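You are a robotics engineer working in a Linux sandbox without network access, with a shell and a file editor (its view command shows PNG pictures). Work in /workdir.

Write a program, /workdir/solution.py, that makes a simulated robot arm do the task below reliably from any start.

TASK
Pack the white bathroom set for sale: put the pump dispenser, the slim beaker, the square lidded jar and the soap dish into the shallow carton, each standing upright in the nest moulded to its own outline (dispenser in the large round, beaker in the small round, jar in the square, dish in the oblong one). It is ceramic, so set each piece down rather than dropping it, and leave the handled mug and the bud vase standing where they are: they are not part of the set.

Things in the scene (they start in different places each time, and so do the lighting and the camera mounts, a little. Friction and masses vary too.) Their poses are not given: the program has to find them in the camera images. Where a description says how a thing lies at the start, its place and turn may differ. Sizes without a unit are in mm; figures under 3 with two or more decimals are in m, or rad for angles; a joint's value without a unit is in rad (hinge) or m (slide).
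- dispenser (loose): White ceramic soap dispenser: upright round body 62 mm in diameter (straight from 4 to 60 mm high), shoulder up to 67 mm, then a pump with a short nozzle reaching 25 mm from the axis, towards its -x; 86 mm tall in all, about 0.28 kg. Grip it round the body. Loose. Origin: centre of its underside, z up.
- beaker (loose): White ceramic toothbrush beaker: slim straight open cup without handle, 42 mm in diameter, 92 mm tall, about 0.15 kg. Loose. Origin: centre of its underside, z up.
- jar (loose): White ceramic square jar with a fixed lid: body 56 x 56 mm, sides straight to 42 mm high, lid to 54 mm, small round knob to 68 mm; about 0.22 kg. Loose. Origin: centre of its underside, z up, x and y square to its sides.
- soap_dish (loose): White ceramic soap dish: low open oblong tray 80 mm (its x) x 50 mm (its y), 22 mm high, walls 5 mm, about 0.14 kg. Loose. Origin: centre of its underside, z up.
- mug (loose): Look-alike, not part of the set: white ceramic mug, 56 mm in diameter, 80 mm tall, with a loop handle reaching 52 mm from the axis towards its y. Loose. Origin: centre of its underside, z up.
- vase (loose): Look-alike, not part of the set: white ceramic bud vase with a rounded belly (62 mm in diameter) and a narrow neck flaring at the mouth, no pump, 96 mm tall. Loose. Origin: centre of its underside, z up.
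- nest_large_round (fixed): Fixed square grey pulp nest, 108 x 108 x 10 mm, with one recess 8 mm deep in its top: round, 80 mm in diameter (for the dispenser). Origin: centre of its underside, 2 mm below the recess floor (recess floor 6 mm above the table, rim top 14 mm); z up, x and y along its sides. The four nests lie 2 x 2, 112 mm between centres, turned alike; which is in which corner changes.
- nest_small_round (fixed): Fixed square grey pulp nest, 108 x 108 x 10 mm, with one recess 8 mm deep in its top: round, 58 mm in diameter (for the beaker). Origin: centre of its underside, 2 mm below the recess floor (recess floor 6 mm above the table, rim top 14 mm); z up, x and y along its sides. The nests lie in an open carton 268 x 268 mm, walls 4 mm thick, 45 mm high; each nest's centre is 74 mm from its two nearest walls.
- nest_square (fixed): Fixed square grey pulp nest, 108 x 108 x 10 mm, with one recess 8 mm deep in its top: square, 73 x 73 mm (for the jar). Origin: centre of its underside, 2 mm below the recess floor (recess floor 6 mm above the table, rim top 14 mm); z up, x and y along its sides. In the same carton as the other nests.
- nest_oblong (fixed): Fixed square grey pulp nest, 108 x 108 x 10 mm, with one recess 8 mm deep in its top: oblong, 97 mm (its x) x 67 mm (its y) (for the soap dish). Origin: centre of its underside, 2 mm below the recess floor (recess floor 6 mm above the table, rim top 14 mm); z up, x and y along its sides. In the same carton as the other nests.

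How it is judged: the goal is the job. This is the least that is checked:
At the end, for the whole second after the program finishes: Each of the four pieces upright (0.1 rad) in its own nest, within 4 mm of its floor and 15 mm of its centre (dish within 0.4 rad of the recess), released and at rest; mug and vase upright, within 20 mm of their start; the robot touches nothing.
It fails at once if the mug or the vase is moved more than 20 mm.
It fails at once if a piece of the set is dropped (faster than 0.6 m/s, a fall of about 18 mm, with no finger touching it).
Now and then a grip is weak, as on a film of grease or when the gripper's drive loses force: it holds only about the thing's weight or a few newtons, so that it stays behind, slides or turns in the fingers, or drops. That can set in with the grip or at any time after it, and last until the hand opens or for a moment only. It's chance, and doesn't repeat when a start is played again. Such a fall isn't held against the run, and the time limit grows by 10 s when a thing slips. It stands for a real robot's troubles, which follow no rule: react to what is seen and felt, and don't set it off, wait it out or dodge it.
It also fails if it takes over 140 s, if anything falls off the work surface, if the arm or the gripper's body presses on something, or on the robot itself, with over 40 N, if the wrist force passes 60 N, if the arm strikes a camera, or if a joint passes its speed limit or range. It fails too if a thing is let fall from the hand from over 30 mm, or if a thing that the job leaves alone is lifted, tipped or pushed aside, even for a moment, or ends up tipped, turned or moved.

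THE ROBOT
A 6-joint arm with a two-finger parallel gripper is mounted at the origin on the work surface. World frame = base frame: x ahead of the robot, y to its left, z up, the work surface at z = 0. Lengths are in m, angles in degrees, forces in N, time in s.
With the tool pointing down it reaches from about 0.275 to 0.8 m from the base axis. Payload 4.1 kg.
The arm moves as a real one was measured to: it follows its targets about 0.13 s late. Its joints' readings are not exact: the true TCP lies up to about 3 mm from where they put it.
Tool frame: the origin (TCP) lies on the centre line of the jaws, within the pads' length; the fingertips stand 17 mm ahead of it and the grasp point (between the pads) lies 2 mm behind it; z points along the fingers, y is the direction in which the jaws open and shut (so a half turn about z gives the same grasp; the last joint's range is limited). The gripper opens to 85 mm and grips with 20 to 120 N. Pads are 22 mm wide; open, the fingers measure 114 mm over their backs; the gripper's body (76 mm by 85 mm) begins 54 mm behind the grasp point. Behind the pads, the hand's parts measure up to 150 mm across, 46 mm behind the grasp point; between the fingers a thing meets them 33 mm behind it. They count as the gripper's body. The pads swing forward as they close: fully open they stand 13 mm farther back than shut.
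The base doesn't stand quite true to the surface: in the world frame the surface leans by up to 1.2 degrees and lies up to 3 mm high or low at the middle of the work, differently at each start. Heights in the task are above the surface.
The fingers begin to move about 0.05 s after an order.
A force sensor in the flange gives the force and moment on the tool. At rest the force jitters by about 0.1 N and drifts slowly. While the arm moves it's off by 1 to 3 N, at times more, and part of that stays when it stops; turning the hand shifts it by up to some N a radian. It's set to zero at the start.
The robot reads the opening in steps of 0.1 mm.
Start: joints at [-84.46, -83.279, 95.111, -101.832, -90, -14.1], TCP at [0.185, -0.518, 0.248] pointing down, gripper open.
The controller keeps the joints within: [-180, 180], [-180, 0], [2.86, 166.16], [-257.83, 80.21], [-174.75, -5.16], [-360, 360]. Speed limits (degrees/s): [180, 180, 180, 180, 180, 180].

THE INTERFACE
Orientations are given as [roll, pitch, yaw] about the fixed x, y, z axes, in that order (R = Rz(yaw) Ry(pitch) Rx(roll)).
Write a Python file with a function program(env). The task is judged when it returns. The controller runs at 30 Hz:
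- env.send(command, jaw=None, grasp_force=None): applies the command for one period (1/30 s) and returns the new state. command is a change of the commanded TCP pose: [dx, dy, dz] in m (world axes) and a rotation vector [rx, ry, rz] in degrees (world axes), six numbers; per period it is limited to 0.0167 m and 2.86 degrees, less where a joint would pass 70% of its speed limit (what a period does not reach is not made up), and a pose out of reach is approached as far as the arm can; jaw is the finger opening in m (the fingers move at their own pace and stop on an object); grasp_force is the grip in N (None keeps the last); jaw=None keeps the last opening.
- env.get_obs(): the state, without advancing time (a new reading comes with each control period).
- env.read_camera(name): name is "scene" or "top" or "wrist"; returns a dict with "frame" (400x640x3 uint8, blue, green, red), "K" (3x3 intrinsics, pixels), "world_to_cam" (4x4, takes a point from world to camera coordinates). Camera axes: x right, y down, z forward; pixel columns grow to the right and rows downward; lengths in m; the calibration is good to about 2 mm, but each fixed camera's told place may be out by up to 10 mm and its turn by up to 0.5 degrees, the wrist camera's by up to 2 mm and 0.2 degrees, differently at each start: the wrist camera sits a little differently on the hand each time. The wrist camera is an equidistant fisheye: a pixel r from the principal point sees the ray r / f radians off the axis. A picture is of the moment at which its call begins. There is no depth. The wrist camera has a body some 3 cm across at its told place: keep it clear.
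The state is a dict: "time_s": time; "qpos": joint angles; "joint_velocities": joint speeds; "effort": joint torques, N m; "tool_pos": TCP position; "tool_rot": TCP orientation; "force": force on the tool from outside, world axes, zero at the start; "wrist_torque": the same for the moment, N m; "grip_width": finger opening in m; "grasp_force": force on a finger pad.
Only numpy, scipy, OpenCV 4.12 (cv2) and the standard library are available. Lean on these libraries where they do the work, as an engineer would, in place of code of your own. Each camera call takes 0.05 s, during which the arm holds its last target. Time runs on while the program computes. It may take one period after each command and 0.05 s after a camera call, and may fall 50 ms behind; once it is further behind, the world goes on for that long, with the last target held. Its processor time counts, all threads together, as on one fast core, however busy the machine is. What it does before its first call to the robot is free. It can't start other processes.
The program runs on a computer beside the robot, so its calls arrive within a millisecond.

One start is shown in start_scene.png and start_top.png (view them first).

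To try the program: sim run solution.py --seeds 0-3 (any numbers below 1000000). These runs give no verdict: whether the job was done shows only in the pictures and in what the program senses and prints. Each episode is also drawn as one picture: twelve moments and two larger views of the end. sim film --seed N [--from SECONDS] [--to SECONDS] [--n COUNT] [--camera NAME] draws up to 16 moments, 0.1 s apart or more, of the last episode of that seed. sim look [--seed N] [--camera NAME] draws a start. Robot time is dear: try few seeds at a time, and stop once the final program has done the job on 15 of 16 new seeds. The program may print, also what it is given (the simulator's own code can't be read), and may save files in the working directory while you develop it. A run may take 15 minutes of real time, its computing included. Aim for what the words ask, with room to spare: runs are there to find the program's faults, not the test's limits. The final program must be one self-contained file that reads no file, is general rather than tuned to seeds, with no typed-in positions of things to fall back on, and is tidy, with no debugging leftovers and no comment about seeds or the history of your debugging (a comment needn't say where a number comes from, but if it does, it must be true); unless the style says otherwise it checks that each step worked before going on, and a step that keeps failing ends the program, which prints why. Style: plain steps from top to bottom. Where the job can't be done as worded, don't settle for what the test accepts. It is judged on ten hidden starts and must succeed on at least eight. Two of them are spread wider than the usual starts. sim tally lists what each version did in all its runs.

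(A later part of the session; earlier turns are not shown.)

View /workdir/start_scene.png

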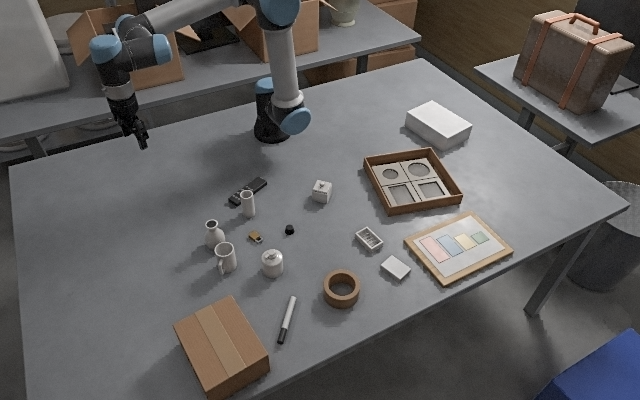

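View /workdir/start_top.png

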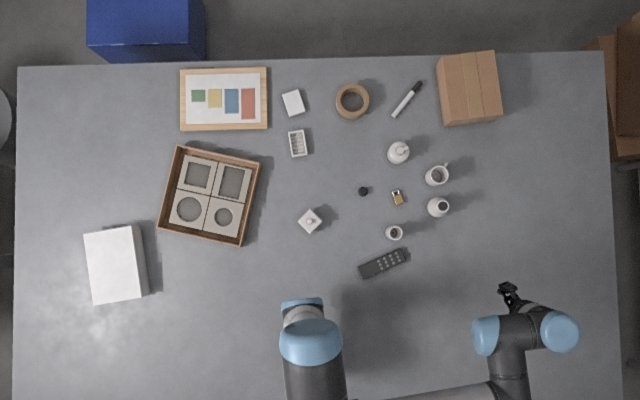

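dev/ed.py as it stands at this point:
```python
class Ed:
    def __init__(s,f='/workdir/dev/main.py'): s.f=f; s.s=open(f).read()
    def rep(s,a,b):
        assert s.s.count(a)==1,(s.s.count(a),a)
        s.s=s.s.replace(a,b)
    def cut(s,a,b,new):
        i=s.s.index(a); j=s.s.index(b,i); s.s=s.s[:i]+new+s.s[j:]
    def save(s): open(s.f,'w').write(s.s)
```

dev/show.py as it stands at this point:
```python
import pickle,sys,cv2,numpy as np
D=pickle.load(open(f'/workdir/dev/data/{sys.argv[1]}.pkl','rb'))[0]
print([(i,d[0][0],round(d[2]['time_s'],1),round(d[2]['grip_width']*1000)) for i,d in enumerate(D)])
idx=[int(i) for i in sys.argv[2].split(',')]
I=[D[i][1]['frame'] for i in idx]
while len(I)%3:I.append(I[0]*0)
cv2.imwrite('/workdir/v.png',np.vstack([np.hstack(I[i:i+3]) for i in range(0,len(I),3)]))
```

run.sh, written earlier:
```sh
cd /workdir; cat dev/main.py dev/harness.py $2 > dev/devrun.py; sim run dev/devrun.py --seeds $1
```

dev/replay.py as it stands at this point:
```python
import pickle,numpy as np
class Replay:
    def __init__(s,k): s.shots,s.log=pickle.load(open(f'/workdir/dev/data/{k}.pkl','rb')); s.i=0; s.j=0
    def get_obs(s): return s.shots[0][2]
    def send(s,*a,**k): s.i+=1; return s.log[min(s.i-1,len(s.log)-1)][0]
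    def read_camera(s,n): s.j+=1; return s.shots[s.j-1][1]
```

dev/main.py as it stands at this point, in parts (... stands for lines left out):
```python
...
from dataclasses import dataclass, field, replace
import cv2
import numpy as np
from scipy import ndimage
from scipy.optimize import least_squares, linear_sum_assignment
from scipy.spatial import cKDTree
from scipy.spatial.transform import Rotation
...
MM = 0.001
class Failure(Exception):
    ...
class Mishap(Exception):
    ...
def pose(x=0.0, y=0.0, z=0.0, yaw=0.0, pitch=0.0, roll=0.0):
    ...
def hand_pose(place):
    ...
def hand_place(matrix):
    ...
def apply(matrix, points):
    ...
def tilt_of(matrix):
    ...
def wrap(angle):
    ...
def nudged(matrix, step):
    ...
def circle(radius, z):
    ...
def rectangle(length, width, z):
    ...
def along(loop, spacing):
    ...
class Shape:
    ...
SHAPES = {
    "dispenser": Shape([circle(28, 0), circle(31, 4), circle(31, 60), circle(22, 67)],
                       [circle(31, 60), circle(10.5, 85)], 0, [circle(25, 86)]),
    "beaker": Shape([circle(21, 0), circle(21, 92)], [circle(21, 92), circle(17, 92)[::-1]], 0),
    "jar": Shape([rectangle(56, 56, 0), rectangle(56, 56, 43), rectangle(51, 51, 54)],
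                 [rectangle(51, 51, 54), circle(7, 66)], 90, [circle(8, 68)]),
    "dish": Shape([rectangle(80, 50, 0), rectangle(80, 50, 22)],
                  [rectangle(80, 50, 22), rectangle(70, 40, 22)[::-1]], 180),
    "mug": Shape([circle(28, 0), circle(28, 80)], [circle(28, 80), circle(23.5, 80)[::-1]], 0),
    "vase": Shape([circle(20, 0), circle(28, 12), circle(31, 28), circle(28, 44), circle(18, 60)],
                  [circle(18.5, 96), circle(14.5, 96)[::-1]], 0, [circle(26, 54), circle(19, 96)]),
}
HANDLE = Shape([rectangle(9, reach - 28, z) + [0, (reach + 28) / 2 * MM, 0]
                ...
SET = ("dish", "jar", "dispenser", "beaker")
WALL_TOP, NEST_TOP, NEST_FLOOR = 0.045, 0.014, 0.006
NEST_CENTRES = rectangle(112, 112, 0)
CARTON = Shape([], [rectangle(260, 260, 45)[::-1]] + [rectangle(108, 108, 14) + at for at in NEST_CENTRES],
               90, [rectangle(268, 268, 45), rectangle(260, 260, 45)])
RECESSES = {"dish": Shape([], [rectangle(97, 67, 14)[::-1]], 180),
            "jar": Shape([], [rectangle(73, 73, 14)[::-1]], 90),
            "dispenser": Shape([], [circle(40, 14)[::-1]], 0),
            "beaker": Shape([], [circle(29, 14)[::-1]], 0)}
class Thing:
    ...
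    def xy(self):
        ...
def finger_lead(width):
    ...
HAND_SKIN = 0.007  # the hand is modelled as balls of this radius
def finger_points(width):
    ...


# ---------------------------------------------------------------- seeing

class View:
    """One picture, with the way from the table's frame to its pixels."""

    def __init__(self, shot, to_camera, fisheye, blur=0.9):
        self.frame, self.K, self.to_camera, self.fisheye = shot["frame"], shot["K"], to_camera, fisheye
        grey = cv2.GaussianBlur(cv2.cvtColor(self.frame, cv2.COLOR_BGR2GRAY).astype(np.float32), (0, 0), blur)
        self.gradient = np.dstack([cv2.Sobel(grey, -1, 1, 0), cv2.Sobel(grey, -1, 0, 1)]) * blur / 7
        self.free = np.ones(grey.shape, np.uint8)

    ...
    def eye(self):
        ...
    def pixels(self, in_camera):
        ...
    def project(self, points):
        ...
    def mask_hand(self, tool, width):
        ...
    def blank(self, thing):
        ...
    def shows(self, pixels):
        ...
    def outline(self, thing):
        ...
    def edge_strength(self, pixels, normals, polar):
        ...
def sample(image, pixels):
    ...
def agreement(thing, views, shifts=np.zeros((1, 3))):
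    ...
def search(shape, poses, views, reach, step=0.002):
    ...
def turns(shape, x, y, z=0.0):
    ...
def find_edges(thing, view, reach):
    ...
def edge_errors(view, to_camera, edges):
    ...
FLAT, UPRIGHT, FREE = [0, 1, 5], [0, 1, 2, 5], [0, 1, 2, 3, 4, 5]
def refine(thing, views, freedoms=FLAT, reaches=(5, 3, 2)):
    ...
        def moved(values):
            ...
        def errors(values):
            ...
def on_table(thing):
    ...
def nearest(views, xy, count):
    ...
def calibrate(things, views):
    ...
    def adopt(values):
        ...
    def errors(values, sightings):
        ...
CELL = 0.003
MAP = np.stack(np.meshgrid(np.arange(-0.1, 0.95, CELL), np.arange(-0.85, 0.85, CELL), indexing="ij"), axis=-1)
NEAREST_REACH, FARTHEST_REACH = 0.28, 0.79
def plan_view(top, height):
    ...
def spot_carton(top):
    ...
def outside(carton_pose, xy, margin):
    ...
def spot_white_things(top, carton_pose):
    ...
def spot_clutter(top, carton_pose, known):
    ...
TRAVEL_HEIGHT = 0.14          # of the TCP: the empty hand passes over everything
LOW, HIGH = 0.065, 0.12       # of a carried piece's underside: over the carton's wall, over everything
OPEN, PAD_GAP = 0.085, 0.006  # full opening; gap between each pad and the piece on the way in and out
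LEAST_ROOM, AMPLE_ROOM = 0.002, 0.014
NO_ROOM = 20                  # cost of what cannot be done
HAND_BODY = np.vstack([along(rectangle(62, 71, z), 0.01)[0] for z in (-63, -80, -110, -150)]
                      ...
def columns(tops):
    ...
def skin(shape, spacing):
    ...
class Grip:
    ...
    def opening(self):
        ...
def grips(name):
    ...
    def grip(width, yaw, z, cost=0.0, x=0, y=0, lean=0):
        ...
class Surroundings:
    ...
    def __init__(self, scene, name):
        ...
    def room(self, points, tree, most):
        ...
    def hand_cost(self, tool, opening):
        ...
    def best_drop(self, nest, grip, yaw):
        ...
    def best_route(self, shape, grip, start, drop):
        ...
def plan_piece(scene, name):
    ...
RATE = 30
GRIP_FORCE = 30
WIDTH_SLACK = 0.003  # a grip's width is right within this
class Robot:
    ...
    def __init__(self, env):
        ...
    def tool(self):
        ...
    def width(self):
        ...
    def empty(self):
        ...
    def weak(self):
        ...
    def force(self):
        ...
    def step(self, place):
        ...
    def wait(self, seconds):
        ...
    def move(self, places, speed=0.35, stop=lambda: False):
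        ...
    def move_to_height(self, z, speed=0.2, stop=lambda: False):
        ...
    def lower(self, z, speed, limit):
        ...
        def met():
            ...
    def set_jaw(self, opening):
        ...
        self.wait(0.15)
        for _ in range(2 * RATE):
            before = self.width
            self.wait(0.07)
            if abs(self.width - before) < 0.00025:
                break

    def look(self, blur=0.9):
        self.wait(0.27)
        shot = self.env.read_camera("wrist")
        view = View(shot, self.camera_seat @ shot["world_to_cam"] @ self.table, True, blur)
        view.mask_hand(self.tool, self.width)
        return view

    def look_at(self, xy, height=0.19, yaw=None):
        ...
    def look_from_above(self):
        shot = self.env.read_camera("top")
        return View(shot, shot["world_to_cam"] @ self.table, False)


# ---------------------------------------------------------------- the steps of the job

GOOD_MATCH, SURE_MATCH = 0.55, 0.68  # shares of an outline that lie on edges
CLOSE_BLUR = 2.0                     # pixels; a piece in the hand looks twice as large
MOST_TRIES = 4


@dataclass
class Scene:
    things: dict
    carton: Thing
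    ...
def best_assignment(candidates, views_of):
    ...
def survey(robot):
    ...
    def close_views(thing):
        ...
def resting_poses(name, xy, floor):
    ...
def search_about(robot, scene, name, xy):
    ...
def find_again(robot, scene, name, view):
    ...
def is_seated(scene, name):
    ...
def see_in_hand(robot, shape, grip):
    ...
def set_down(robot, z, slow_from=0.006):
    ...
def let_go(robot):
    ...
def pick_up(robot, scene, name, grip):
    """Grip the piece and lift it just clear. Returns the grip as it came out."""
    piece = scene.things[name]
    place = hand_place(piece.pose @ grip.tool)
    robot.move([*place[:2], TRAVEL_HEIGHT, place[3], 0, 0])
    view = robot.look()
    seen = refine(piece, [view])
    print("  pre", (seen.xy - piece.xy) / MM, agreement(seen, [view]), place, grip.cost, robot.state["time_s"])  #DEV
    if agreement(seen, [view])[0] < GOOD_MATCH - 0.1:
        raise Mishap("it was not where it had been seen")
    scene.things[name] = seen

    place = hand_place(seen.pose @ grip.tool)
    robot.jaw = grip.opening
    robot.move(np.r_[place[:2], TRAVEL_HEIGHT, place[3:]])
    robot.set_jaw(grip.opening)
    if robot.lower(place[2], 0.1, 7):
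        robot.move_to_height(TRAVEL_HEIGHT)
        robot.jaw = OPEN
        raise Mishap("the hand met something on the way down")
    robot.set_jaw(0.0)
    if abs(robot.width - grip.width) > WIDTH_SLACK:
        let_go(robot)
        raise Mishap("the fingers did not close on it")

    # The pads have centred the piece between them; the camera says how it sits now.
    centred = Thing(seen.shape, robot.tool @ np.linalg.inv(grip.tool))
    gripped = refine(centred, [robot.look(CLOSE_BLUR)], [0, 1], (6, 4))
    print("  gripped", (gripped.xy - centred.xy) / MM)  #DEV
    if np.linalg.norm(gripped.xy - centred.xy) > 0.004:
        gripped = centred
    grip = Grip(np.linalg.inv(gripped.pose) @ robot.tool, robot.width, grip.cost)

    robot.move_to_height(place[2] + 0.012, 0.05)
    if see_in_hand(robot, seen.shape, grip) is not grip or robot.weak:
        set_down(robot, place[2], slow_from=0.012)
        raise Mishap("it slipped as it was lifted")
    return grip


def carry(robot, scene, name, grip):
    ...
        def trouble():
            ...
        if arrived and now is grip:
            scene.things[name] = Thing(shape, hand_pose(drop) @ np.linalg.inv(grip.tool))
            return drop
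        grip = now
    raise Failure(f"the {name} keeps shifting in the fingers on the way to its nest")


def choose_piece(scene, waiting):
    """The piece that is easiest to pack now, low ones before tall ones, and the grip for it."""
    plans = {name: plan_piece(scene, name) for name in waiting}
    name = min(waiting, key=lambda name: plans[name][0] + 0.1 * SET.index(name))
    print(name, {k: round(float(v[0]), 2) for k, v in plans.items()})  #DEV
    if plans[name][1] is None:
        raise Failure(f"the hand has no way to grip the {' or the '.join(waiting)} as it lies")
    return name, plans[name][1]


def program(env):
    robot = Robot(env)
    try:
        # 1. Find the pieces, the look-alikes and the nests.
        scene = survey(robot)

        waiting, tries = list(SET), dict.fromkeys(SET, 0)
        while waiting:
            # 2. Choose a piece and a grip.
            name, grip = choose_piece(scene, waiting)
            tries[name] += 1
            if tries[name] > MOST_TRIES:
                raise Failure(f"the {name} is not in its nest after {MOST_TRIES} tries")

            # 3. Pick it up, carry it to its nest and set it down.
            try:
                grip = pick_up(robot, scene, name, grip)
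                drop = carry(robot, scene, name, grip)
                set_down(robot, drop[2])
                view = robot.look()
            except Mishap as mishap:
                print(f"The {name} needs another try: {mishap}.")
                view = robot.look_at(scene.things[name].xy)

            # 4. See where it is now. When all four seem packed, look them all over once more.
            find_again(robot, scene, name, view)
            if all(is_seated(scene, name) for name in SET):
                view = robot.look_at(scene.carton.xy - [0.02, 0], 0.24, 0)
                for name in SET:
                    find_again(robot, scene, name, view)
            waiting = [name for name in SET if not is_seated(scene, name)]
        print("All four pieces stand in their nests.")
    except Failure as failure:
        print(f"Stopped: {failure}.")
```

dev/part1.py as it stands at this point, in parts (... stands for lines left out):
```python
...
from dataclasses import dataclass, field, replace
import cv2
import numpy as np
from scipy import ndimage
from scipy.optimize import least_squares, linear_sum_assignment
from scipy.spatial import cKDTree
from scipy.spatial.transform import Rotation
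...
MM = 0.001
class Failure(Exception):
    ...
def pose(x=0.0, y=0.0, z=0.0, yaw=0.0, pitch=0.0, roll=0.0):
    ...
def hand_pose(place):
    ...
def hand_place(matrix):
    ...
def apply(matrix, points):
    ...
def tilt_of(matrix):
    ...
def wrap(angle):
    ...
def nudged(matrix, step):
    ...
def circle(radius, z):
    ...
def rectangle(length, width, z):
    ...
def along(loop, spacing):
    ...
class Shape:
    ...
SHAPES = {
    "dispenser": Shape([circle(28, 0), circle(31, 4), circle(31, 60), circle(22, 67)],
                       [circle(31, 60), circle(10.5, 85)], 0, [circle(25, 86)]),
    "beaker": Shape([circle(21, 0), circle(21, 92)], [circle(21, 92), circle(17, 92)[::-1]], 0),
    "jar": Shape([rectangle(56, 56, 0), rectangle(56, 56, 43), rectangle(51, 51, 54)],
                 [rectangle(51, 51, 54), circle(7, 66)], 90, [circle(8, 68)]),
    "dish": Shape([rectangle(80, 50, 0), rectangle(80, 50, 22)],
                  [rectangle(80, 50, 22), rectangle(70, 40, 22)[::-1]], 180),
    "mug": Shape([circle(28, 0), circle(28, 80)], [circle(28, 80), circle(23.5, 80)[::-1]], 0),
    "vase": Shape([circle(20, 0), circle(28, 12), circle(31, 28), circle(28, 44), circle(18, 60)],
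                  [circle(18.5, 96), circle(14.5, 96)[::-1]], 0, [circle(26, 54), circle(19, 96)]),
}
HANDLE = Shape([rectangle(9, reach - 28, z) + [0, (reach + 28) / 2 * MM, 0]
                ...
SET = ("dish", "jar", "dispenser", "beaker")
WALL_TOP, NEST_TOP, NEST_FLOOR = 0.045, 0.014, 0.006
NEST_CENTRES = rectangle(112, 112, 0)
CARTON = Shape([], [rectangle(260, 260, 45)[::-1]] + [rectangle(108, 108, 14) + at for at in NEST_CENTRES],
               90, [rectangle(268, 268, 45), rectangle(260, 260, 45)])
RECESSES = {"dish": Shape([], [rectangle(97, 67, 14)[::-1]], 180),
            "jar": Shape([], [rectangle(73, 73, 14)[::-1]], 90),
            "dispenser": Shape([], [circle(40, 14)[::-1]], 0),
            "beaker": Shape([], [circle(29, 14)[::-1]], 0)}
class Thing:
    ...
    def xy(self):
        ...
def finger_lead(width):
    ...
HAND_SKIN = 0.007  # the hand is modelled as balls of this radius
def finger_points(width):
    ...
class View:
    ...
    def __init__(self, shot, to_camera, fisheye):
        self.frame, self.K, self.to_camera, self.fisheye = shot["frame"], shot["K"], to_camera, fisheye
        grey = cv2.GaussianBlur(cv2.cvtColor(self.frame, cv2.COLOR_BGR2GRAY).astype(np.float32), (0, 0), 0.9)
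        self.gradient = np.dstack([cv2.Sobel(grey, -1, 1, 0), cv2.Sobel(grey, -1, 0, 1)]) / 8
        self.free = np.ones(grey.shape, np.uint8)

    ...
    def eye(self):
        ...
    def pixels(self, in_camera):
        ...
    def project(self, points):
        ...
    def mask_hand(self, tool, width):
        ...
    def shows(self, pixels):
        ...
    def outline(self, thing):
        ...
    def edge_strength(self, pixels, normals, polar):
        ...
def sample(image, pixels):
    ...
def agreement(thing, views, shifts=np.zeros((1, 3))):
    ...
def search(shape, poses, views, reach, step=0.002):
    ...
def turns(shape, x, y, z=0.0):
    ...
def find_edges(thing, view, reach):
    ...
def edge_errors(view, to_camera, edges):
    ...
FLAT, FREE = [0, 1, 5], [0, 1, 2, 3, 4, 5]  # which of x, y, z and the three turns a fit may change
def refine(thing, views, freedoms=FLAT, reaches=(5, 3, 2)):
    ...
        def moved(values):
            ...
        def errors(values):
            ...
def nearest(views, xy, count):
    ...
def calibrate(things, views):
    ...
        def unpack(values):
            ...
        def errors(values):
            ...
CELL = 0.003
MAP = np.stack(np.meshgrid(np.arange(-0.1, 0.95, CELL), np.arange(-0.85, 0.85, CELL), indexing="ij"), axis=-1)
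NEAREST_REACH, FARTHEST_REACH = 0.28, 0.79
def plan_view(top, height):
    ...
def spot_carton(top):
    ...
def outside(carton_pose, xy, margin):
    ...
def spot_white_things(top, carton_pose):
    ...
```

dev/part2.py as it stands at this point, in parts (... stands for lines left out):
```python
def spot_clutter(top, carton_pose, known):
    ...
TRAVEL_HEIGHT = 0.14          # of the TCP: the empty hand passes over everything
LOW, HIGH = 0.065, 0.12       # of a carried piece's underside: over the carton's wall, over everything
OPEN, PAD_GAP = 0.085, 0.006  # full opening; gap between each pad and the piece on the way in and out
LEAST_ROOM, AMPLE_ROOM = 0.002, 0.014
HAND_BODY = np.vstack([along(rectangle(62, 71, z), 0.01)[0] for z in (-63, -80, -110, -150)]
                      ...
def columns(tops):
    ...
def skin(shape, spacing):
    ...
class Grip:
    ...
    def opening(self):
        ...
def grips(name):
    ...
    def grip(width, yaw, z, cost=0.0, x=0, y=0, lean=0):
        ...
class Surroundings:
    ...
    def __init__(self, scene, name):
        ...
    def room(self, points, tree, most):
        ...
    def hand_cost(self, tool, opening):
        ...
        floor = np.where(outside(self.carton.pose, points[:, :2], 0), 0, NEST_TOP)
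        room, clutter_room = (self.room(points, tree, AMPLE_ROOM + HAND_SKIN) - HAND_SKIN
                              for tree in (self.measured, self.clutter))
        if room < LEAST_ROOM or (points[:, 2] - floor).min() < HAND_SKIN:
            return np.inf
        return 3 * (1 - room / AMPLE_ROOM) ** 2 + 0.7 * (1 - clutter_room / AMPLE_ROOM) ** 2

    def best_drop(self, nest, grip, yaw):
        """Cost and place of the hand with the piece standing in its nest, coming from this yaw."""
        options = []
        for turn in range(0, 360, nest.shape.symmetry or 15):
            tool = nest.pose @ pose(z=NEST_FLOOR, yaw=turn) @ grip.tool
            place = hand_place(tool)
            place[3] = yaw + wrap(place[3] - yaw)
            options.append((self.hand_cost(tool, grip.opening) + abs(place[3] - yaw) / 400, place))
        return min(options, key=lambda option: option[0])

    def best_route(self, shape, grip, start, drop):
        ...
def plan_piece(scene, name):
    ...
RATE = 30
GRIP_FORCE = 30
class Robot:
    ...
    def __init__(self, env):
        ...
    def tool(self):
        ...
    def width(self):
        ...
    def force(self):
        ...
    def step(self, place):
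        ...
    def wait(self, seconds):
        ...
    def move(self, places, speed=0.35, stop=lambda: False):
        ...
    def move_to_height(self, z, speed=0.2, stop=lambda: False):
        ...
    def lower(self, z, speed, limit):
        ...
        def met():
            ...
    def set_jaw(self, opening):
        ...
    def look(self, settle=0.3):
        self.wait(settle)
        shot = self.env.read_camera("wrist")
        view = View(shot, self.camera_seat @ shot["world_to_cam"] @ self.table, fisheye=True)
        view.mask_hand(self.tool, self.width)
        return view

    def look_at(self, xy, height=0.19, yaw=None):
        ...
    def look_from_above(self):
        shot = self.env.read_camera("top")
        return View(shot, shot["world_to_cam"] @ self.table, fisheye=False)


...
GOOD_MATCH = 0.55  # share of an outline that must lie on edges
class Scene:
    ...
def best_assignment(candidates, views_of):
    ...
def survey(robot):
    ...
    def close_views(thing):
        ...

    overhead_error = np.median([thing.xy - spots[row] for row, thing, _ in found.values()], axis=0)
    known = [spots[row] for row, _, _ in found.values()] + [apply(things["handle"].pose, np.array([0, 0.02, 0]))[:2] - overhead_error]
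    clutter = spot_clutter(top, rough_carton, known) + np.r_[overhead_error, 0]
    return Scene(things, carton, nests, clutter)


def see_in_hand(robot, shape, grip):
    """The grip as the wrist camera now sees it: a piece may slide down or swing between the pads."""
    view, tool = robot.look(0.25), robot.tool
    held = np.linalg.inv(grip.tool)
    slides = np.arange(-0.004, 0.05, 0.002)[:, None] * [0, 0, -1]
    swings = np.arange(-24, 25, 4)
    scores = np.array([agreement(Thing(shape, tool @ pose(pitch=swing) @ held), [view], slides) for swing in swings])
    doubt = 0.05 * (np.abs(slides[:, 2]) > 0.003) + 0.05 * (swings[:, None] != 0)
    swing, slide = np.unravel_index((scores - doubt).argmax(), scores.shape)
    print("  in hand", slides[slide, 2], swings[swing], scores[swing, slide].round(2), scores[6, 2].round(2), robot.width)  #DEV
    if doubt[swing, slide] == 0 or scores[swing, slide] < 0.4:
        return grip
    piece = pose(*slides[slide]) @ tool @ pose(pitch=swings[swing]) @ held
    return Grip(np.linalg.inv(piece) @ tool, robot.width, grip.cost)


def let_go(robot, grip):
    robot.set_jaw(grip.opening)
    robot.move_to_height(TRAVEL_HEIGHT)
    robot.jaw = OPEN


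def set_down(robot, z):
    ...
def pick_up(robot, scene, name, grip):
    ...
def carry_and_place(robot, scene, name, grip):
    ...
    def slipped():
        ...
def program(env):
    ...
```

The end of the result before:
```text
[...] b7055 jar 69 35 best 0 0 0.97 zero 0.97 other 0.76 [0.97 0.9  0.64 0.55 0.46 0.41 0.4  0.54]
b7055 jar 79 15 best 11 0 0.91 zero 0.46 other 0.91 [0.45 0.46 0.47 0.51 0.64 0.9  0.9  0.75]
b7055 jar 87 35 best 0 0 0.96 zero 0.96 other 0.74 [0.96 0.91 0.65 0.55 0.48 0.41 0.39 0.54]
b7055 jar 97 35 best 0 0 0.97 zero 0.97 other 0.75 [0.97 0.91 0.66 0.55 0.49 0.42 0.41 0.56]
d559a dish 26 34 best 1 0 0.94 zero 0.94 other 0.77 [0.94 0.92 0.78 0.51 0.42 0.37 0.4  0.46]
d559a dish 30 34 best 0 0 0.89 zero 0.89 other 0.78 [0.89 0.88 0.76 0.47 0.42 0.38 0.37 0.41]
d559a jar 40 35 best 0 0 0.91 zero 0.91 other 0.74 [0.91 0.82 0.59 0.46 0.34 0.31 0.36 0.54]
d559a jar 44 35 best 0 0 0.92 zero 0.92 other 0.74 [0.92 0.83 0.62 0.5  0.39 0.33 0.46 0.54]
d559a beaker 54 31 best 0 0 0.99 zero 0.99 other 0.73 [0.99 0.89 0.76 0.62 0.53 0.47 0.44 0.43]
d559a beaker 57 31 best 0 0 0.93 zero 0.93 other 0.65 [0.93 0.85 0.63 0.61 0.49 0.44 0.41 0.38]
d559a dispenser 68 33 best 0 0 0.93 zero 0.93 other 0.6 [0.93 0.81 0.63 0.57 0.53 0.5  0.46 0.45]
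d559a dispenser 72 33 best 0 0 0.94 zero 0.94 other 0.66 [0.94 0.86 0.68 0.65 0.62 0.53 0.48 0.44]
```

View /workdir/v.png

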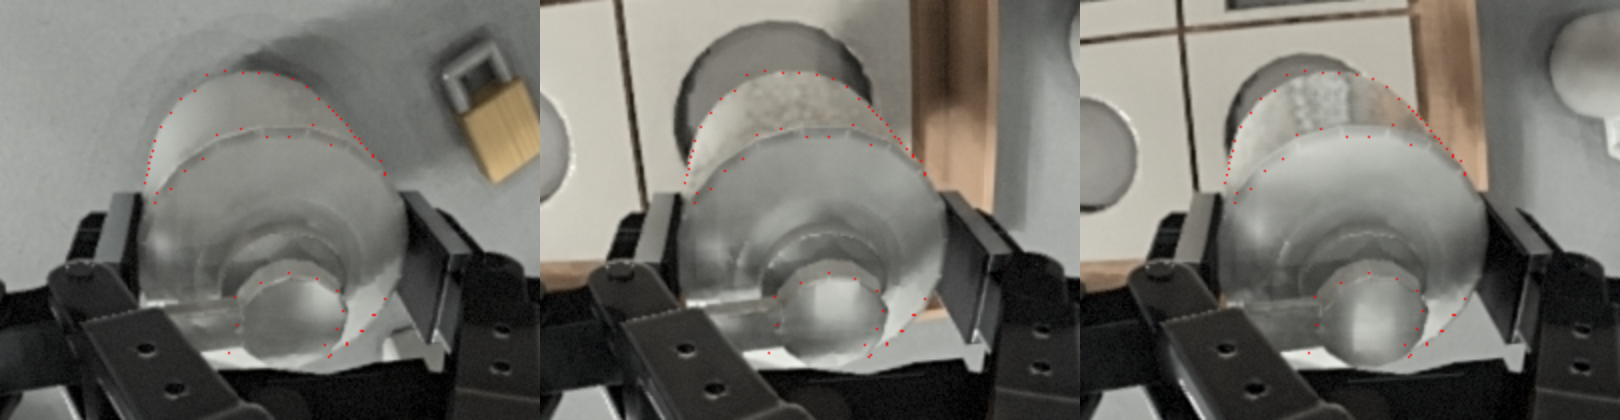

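```bash
cd /workdir; python3 - <<'E'
import sys; sys.path.insert(0,'/workdir/dev')
from ed import Ed
e=Ed()
e.rep('fisheye, blur=0.9)','fisheye)'); e.rep('(0, 0), blur)','(0, 0), 0.9)'); e.rep(' * blur / 7',' / 8')
e.rep('def look(self, blur=0.9)','def look(self)'); e.rep('True, blur)','fisheye=True)'); e.rep('@ self.table, False)','@ self.table, fisheye=False)')
e.rep('CLOSE_BLUR = 2.0                     # pixels; a piece in the hand looks twice as large\n','')
e.cut('def see_in_hand','def let_go','''class Hold:
    """A piece in the hand. Its edges, noted as the fingers closed, show how it slides or swings later."""

    SLIDES, SWINGS = np.arange(0, 0.061, 0.001), np.arange(-40, 41, 4)

    def __init__(self, robot, shape, grip):
        self.robot, self.shape, self.held = robot, shape, np.linalg.inv(grip.tool)
        self.grip, self.slide, self.swing = replace(grip, width=robot.width), 0.0, 0
        view = robot.look()
        _, pixels, self.normals, self.polar = view.outline(self.piece)
        self.points, found, weighted_normals = find_edges(self.piece, view, 7)
        self.offsets, self.weights = found - pixels, np.linalg.norm(weighted_normals, axis=1)

    @property
    def piece(self):
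        return Thing(self.shape, self.robot.tool @ np.linalg.inv(self.grip.tool))

    @property
    def width_changed(self):
        return abs(self.robot.width - self.grip.width) > WIDTH_SLACK

    def has_shifted(self):
        """Look at the piece; if it has shifted since the last look, update the grip."""
        view, tool = self.robot.look(), self.robot.tool
        scores = np.zeros((len(self.SWINGS), len(self.SLIDES)))
        if self.weights.sum() > 5:
            for row, swing in enumerate(self.SWINGS):
                points = apply(tool @ pose(pitch=swing) @ self.held, self.points) - self.SLIDES[:, None, None] * [0, 0, 1]
                strength = view.edge_strength(view.project(points) + self.offsets, self.normals, self.polar)
                scores[row] = np.tanh(strength / 4) @ self.weights / self.weights.sum()
        scores -= 0.004 * np.abs(self.SWINGS)[:, None]  # a hanging piece is likelier to slide than to swing
        as_before = scores[self.SWINGS == self.swing, np.abs(self.SLIDES - self.slide) < 0.0035].max()
        row, column = np.unravel_index(scores.argmax(), scores.shape)
        print("  in hand", column, self.SWINGS[row], scores.max().round(2), as_before.round(2), round(self.robot.width, 4), round(self.robot.state["grasp_force"]))  #DEV
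        if scores.max() < as_before + 0.08 and not self.width_changed:
            return False
        self.slide, self.swing = self.SLIDES[column], self.SWINGS[row]
        piece = pose(z=-self.slide) @ tool @ pose(pitch=self.swing) @ self.held
        self.grip = replace(self.grip, tool=np.linalg.inv(piece) @ tool, width=self.robot.width)
        return True


def set_down(robot, highest, lowest):
    """Lower the held piece until it is felt to stand, let go and rise.

    The hand should stop between the two heights, the lowest being for a piece that has not slid.
    """
    if robot.place[2] > highest + 0.012:
        robot.lower(highest + 0.009, 0.08, 7)
    for _ in range(3):
        width = robot.width
        if robot.empty or not robot.lower(lowest - 0.005, 0.012, 4) or abs(robot.width - width) < WIDTH_SLACK:
            break
    print("  set down", round((robot.tool[2, 3] - highest) / MM, 1), round((robot.tool[2, 3] - lowest) / MM, 1), robot.force, round(robot.width, 4))  #DEV
    let_go(robot)


''')
e.cut('    # The pads have centred','def choose_piece','''    hold = Hold(robot, seen.shape, grip)
    robot.move_to_height(place[2] + 0.012, 0.05)
    if hold.has_shifted() or robot.weak:
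        set_down(robot, place[2] + hold.slide, place[2])
        raise Mishap("the grip was weak as it was lifted")
    return hold


def carry(robot, scene, name, hold):
    """Take the held piece to above its nest. Returns the height at which the hand should set it down.

    If the grip gives way over clear table, the piece is put down there to be gripped afresh;
    elsewhere it goes on, with allowance for its shift in the fingers.
    """
    nest, around = scene.nests[name], Surroundings(scene, name)
    for _ in range(5):
        _, drop = around.best_drop(nest, hold.grip, robot.place[3])
        _, route = around.best_route(hold.shape, hold.grip, robot.place, drop)
        print("  route", route[0], route[12], drop)  #DEV
        rest, was_weak = robot.force, robot.weak

        def trouble():
            return hold.width_changed or robot.weak > was_weak or np.linalg.norm(robot.force - rest) > 20

        arrived = True
        if np.abs(route[0, 4:] - robot.place[4:]).max() > 35:  # a fallen piece is turned upright above all else
            arrived = (robot.move_to_height(0.19, 0.12, trouble)
                       and robot.move(np.r_[route[0, :2], 0.19, route[0, 3:]], 0.12, trouble))
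        arrived = arrived and robot.move_to_height(route[0, 2], 0.12, trouble) and robot.move(route, 0.2, trouble)
        if not arrived:
            print("  TROUBLE", robot.state["time_s"], robot.place, robot.width, robot.force - rest)  #DEV
            robot.set_jaw(0.0)
        shifted = hold.has_shifted()
        robot.set_jaw(0.0)
        if arrived and not shifted and not hold.width_changed:
            scene.things[name] = Thing(hold.shape, hand_pose(drop) @ np.linalg.inv(hold.grip.tool))
            return drop[2]

        scene.things[name] = below = on_table(hold.piece)
        if robot.empty:
            let_go(robot)
            raise Mishap("it slipped out of the fingers")
        if (shifted or robot.weak) and around.can_stand(below, hold.grip):
            z = (below.pose @ hold.grip.tool)[2, 3]
            set_down(robot, z, z - hold.slide)
            raise Mishap("the grip gave way as it was carried")
    raise Failure(f"the {name} keeps shifting in the fingers on the way to its nest")


''')
e.rep('''    def best_drop(''','''    def can_stand(self, piece, grip):
        """Whether the held piece can be put down on the table at this pose."""
        points = apply(piece.pose, skin(piece.shape, 0.01))
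        return (tilt_of(piece.pose) < 10 and outside(self.carton.pose, piece.xy, 0)
                and min(self.room(points, tree, 0.01) for tree in (self.measured, self.clutter)) > 0.008
                and self.hand_cost(piece.pose @ grip.tool, grip.opening) < 3)

    def best_drop(''')
e.rep('''                grip = pick_up(robot, scene, name, grip)
                drop = carry(robot, scene, name, grip)
                set_down(robot, drop[2])
''','''                hold = pick_up(robot, scene, name, grip)
                height = carry(robot, scene, name, hold)
                set_down(robot, height, height - hold.slide)
''')
e.rep('Returns the grip as it came out.','Returns the hold on it.')
e.rep('MOST_TRIES = 4','MOST_TRIES = 5')
e.save()
E
sh dev/run.sh 33-35 | grep -v -e route -e '  pre' ; sh dev/run.sh 37 | grep -v -e route -e '  pre'
```

```text
seed 33: ran (81.08 s, 6.33 s of it while the program computed)
  peaks (forces smoothed over 0.04 s; joint_speed as a share of its limit): {'wrist_N': 12.45, 'joint_speed': 0.63}
  printed:
    {'dispenser': 0.96, 'beaker': 0.97, 'jar': 0.88, 'dish': 0.98, 'mug': 0.93, 'vase': 0.82} 9 [-0.017 -0.006  1.     0.007] [-0.181 -1.865  0.   ]
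    dish {'dish': 0.23, 'jar': 0.82, 'dispenser': 0.24, 'beaker': 0.43}
      in hand 0 0 0.95 0.95 0.0491 33
      in hand 1 0 0.88 0.88 0.0491 33
      set down 0.4 0.4 [ 0.209 -1.522  1.75 ] 0.0491
      seen dish [ 0.006 -0.001] [0.975] 34.2833
    dispenser {'jar': 0.82, 'dispenser': 0.24, 'beaker': 0.43}
      in hand 0 0 0.87 0.87 0.0607 33
      in hand 0 0 0.74 0.74 0.0607 33
      set down 0.2 0.2 [-0.181 -1.495  1.549] 0.0607
      seen dispenser [0.645 0.041] [0.904] 48.125
    jar {'jar': 0.52, 'beaker': 0.4}
      in hand 0 0 0.93 0.93 0.0555 35
      in hand 0 0 0.95 0.95 0.0555 35
      set down 0.9 0.9 [ 0.66  -1.739 -0.026] 0.0555
      seen jar [ 0.123 -0.102] [0.91] 62.725
    beaker {'beaker': 0.4}
      in hand 0 0 0.96 0.96 0.0407 31
      in hand 0 0 0.94 0.94 0.0407 31
      set down 0.4 0.4 [ 0.427 -1.484  1.873] 0.0407
      seen beaker [ 0.245 -0.222] [0.804] 78.4833
      seen dish [ 0.159 -0.478] [0.99] 79.6667
      seen jar [ 0.127 -0.258] [0.962] 79.6667
      seen dispenser [0.928 0.015] [0.966] 79.6667
      seen beaker [0.217 0.131] [0.963] 79.6667
    All four pieces stand in their nests.
    rec b1795
seed 34: ran (78.98 s, 6.16 s of it while the program computed)
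  peaks (forces smoothed over 0.04 s; joint_speed as a share of its limit): {'wrist_N': 9.32, 'joint_speed': 0.55}
  printed:
    {'dispenser': 0.9, 'beaker': 0.85, 'jar': 0.89, 'dish': 0.96, 'mug': 0.93, 'vase': 0.86} 9 [-0.005  0.004  1.    -0.   ] [-1.837  0.93   0.   ]
    dish {'dish': 0.22, 'jar': 0.18, 'dispenser': 0.44, 'beaker': 0.23}
      in hand 0 0 0.94 0.94 0.0491 32
      in hand 0 0 0.96 0.96 0.0491 32
      set down 0.6 0.6 [ 1.122 -0.223  0.997] 0.0491
      seen dish [ 0.05  -0.233] [0.971] 34.3167
    jar {'jar': 0.18, 'dispenser': 0.44, 'beaker': 0.23}
      in hand 0 0 0.89 0.89 0.0555 34
      in hand 0 0 0.78 0.78 0.0555 34
      set down 0.5 0.5 [0.743 0.742 0.231] 0.0555
      seen jar [-0.152  0.123] [0.923] 47.1083
    beaker {'dispenser': 0.37, 'beaker': 0.23}
      in hand 0 0 0.95 0.95 0.0417 31
      in hand 0 0 0.88 0.88 0.0417 31
      set down 0.1 0.1 [ 2.017 -0.438  0.601] 0.0417
      seen beaker [ 0.13  -0.181] [0.916] 61.5917
    dispenser {'dispenser': 0.41}
      in hand 0 0 0.91 0.91 0.0607 33
      in hand 60 12 0.61 0.6 0.0607 33
      set down 0.2 0.2 [2.135 1.104 1.618] 0.0607
      seen dispenser [ 0.329 -0.185] [0.871] 76.4917
      seen dish [ 0.115 -0.731] [0.977] 77.575
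      seen jar [ 0.104 -0.163] [0.963] 77.575
      seen dispenser [ 0.458 -0.033] [0.879] 77.575
      seen beaker [ 0.124 -0.068] [0.974] 77.575
    All four pieces stand in their nests.
    rec 85147
seed 35: ran (80.5 s, 5.4 s of it while the program computed)
  peaks (forces smoothed over 0.04 s; joint_speed as a share of its limit): {'wrist_N': 9.85, 'joint_speed': 0.55}
  printed:
    {'dispenser': 0.9, 'beaker': 0.93, 'jar': 0.88, 'dish': 0.99, 'mug': 0.96, 'vase': 0.85} 8 [-0.004  0.008  1.     0.001] [-0.054  1.65   0.   ]
    dish {'dish': 0.38, 'jar': 0.5, 'dispenser': 0.36, 'beaker': 0.2}
      in hand 0 0 0.95 0.95 0.0491 33
      in hand 0 0 0.87 0.87 0.0491 33
      set down 1.0 1.0 [2.852 1.698 1.558] 0.0491
      seen dish [ 0.318 -0.157] [0.98] 34.1083
    beaker {'jar': 0.5, 'dispenser': 0.36, 'beaker': 0.2}
      in hand 0 0 0.98 0.98 0.0407 31
      in hand 0 0 0.87 0.87 0.0407 31
      set down 0.8 0.8 [1.61  2.364 2.223] 0.0407
      seen beaker [-0.057 -0.33 ] [0.984] 47.2583
    dispenser {'jar': 0.49, 'dispenser': 0.36}
      in hand 0 0 0.94 0.94 0.0605 34
      in hand 0 0 0.95 0.95 0.0605 34
      set down 0.5 0.5 [1.258 1.902 1.059] 0.0605
      seen dispenser [ 0.204 -0.141] [0.888] 62.1833
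    jar {'jar': 0.49}
      in hand 0 0 0.97 0.97 0.0555 35
      in hand 0 0 0.96 0.96 0.0555 35
      set down 0.1 0.1 [1.942 1.942 1.356] 0.0555
      seen jar [ 0.643 -0.001] [0.822] 78.0
      seen dish [ 0.296 -0.438] [0.994] 79.0833
      seen jar [ 0.555 -0.303] [0.861] 79.0833
      seen dispenser [ 0.368 -0.054] [0.9] 79.0833
      seen beaker [-0.171 -0.179] [0.964] 79.0833
    All four pieces stand in their nests.
    rec b7055
seed 33 drawn, picture: /workdir/pics/film_13_33.png
seed 34 drawn, picture: /workdir/pics/film_13_34.png
seed 35 drawn, picture: /workdir/pics/film_13_35.png
3 run
seed 37: ran (79.43 s, 6.55 s of it while the program computed)
  peaks (forces smoothed over 0.04 s; joint_speed as a share of its limit): {'wrist_N': 10.19, 'joint_speed': 0.52}
  printed:
    {'dispenser': 0.91, 'beaker': 0.82, 'jar': 0.84, 'dish': 0.98, 'mug': 0.92, 'vase': 0.94} 9 [-0.001 -0.019  1.    -0.003] [-1.644  0.133  0.   ]
    jar {'dish': 0.57, 'jar': 0.25, 'dispenser': 0.49, 'beaker': 0.17}
      in hand 0 0 0.87 0.87 0.0555 35
      in hand 0 0 0.75 0.75 0.0555 35
      set down 0.4 0.4 [ 2.423 -2.634 -0.383] 0.0555
      seen jar [-0.     0.081] [0.925] 33.4083
    dish {'dish': 0.27, 'dispenser': 0.42, 'beaker': 0.17}
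      in hand 0 0 0.95 0.95 0.0491 34
      in hand 1 0 0.92 0.92 0.0491 34
      set down 0.2 0.2 [ 1.462 -3.652  1.032] 0.0491
      seen dish [ 0.255 -0.142] [0.972] 48.2417
    beaker {'dispenser': 0.42, 'beaker': 0.17}
      in hand 0 0 0.87 0.87 0.0416 31
      in hand 0 0 0.72 0.72 0.0416 31
      set down 0.4 0.4 [ 2.    -3.3    0.862] 0.0416
      seen beaker [-0.121 -0.162] [0.9] 60.8917
    dispenser {'dispenser': 0.51}
      in hand 0 0 0.88 0.88 0.061 33
      in hand 0 0 0.66 0.66 0.061 33
      set down 0.5 0.5 [ 1.682 -1.709  0.355] 0.061
      seen dispenser [-0.105 -0.42 ] [0.791] 76.8333
      seen dish [ 0.591 -0.33 ] [0.991] 78.0167
      seen jar [ 0.374 -0.111] [0.886] 78.0167
      seen dispenser [ 0.128 -0.668] [0.965] 78.0167
      seen beaker [ 0.078 -0.369] [0.971] 78.0167
    All four pieces stand in their nests.
    rec 61c7a
seed 37 drawn, picture: /workdir/pics/film_14_37.png
1 run
```

```bash
cd /workdir; python3 - <<'E'
import sys; sys.path.insert(0,'/workdir/dev')
from ed import Ed
e=Ed()
e.rep('''        view = robot.look()
        _, pixels, self.normals''','''        body_top = apply(self.piece.pose, np.vstack(shape.body))[:, 2].max()
        self.overlap = body_top - robot.tool[2, 3] + finger_lead(robot.width)
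        self.first_width = robot.width
        view = robot.look()
        _, pixels, self.normals''')
e.rep('''        as_before =''','''        if abs(self.robot.width - self.first_width) < WIDTH_SLACK:  # the pads are still on the body
            scores[:, self.SLIDES > self.overlap] = -1
        as_before =''')
e.save()
E
cat > dev/inject.py <<'E'

# ---- dev fault injection: open the jaws for a moment during the level part of a carry
_send=Rec.send
def send(s,c,jaw=None,grasp_force=None):
    if not hasattr(s,'inj'): s.inj=0; s.run=0; s.open=0; s.rng=np.random.default_rng(); s.at=s.rng.uniform(0.1,0.45); s.done=set()
    o=s.log[-1][0] if s.log else None
    if jaw!=0: s.run=0
    elif o and o['grip_width']>0.002:
        s.run+=np.hypot(c[0],c[1]); key=round(o['grip_width']*1000/5)
        if s.run>s.at and s.inj<2 and key not in s.done and o['grip_width']<0.044 or s.run>s.at and s.inj<2 and key not in s.done and s.rng.random()<0.02:
            s.inj+=1; s.open=6; s.w=o['grip_width']+0.004; s.done.add(key); s.at=s.rng.uniform(0.1,0.45); print('INJECT',o['time_s'],o['tool_pos'],o['grip_width'])
    if s.open>0: s.open-=1; jaw=s.w
    return _send(s,c,jaw,grasp_force)
Rec.send=send
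E
sh dev/run.sh 38 dev/inject.py | grep -v -e route
```

```text
seed 38: ran (99.48 s, 10.47 s of it while the program computed)
  peaks (forces smoothed over 0.04 s; joint_speed as a share of its limit): {'wrist_N': 10.63, 'joint_speed': 0.53}
  printed:
    {'dispenser': 0.88, 'beaker': 0.9, 'jar': 0.85, 'dish': 0.96, 'mug': 0.9, 'vase': 0.79} 11 [ 0.013 -0.015  1.    -0.007] [-0.176  1.255  0.   ]
    dish {'dish': 0.24, 'jar': 0.42, 'dispenser': 0.43, 'beaker': 0.25}
      pre [-0.062 -0.116] [0.962] [ 0.542 -0.076  0.026  5.07   0.     0.   ] 0.0 25.8
      in hand 0 0 0.96 0.96 0.0491 33
    INJECT 31.3833 [0.535 0.059 0.09 ] 0.049136
      TROUBLE 31.45 [0.534 0.094 0.091 5.007 0.    0.   ] 0.050468 [-1.052 -1.267  1.3  ]
      in hand 31 0 0.43 0.26 0.0 0
    The dish needs another try: it slipped out of the fingers.
      seen dish [  16.859 -301.84 ] [0.421] 34.1
      search 0.9781910320167795 (array([0.538, 0.084, 0.   ]), np.float64(1.1050547245910214)) 37.05
    dish {'dish': 0.16, 'jar': 0.42, 'dispenser': 0.43, 'beaker': 0.25}
      pre [ 0.044 -0.048] [0.959] [ 0.539  0.084  0.026  4.325  1.065 -0.295] 0.0 39.7167
      in hand 0 0 0.95 0.95 0.049 33
      in hand 0 0 0.96 0.96 0.049 33
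      set down 1.2 1.2 [-0.014  0.354  3.642] 0.049
      seen dish [ 0.015 -0.023] [0.982] 50.75
    jar {'jar': 0.42, 'dispenser': 0.43, 'beaker': 0.25}
      pre [0.315 0.039] [0.807] [ 0.595 -0.172  0.033 34.416  0.     0.   ] 0 53.5583
      in hand 0 0 0.94 0.94 0.0555 35
      in hand 0 0 0.93 0.93 0.0555 35
      set down 0.3 0.3 [1.233 1.263 0.803] 0.0555
      seen jar [ 0.003 -0.029] [0.831] 65.925
    dispenser {'dispenser': 0.35, 'beaker': 0.25}
      pre [-0.193 -0.063] [0.864] [ 0.513 -0.34   0.054 -2.708  0.     0.   ] 0.0 69.1167
      in hand 0 0 0.95 0.95 0.061 33
    INJECT 76.7667 [0.457 0.211 0.115] 0.060975999999999995
      TROUBLE 76.8333 [0.44  0.24  0.119 4.63  0.    0.   ] 0.062307999999999995 [ 1.156 -0.188  1.731]
      in hand 57 12 0.14 0.04 0.0 0
    The dispenser needs another try: it slipped out of the fingers.
      seen dispenser [ 32.617 -29.606] [0.237] 79.25
      search 0.55 None 82.2333
      search 0.7901131851887555 (array([0.437, 0.273, 0.042]), np.float64(91.63987348144909)) 82.2333
    beaker {'dispenser': 20.0, 'beaker': 0.25}
      pre [0.205 0.174] [0.91] [ 0.467 -0.175  0.061  1.867  0.     0.   ] 0.0 86.0083
      in hand 0 0 0.97 0.97 0.0411 31
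      in hand 0 0 0.96 0.96 0.0411 31
      set down 0.4 0.4 [0.816 0.251 1.637] 0.0411
      seen beaker [-0.032 -0.148] [0.963] 98.075
    dispenser {'dispenser': 20.0}
    Stopped: the hand has no way to grip the dispenser as it lies.
    rec 9244a
seed 38 drawn, picture: /workdir/pics/film_15_38.png
1 run
```

View /workdir/pics/film_15_38.png

```bash
cd /workdir; sim film --seed 38 --from 76.6 --to 78.1 --n 16 --camera wrist; python3 dev/show.py 9244a -9,-8,-7,-6,-5,-1 >/dev/null
```

View /workdir/v.png

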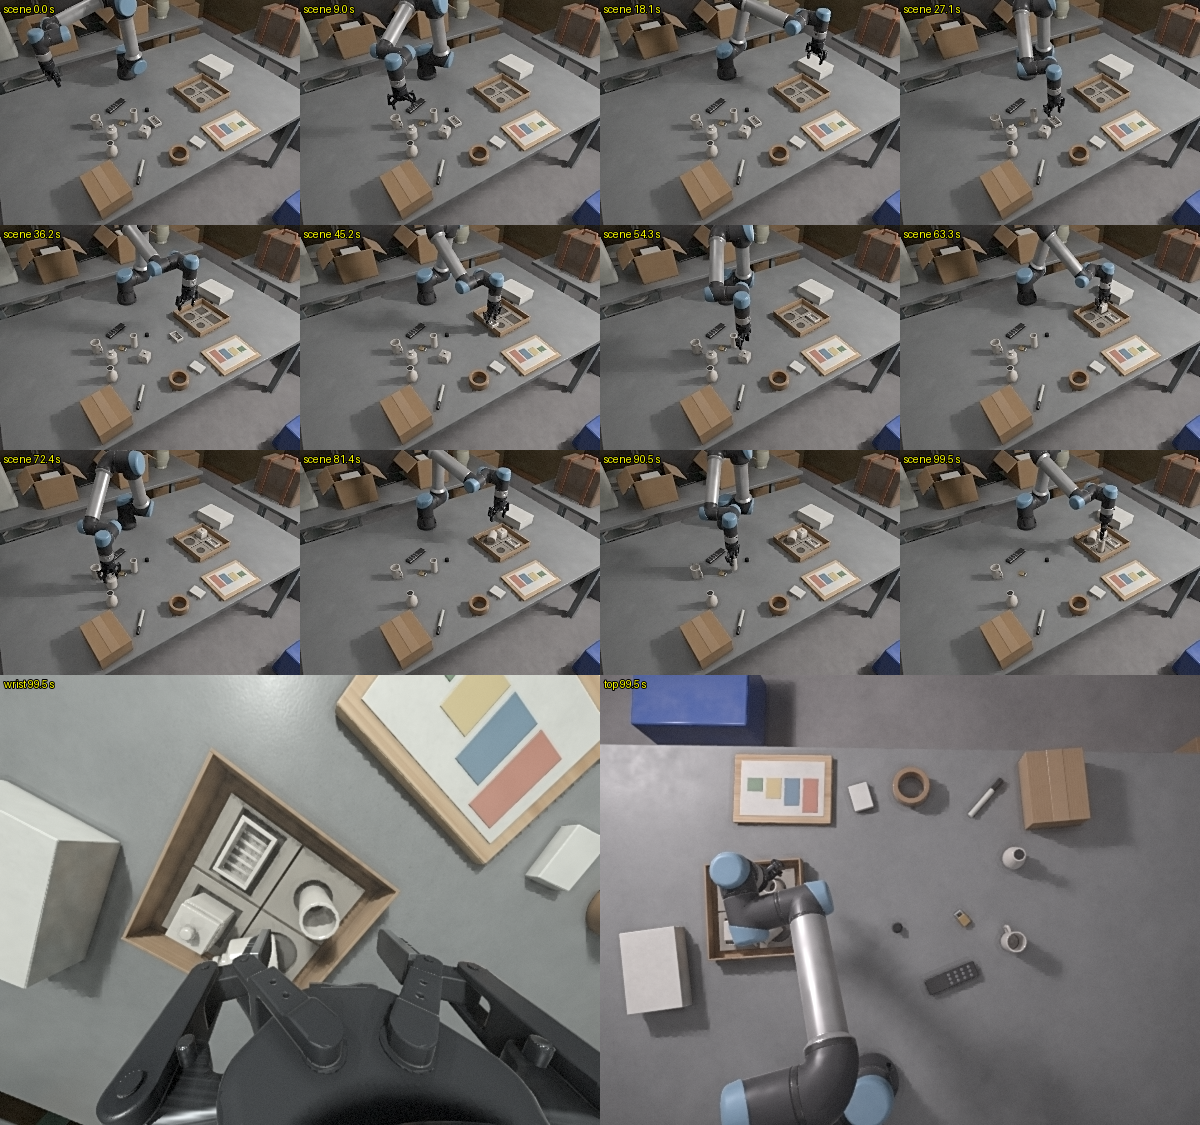

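```text
picture: /workdir/pics/part_0_38.png
```

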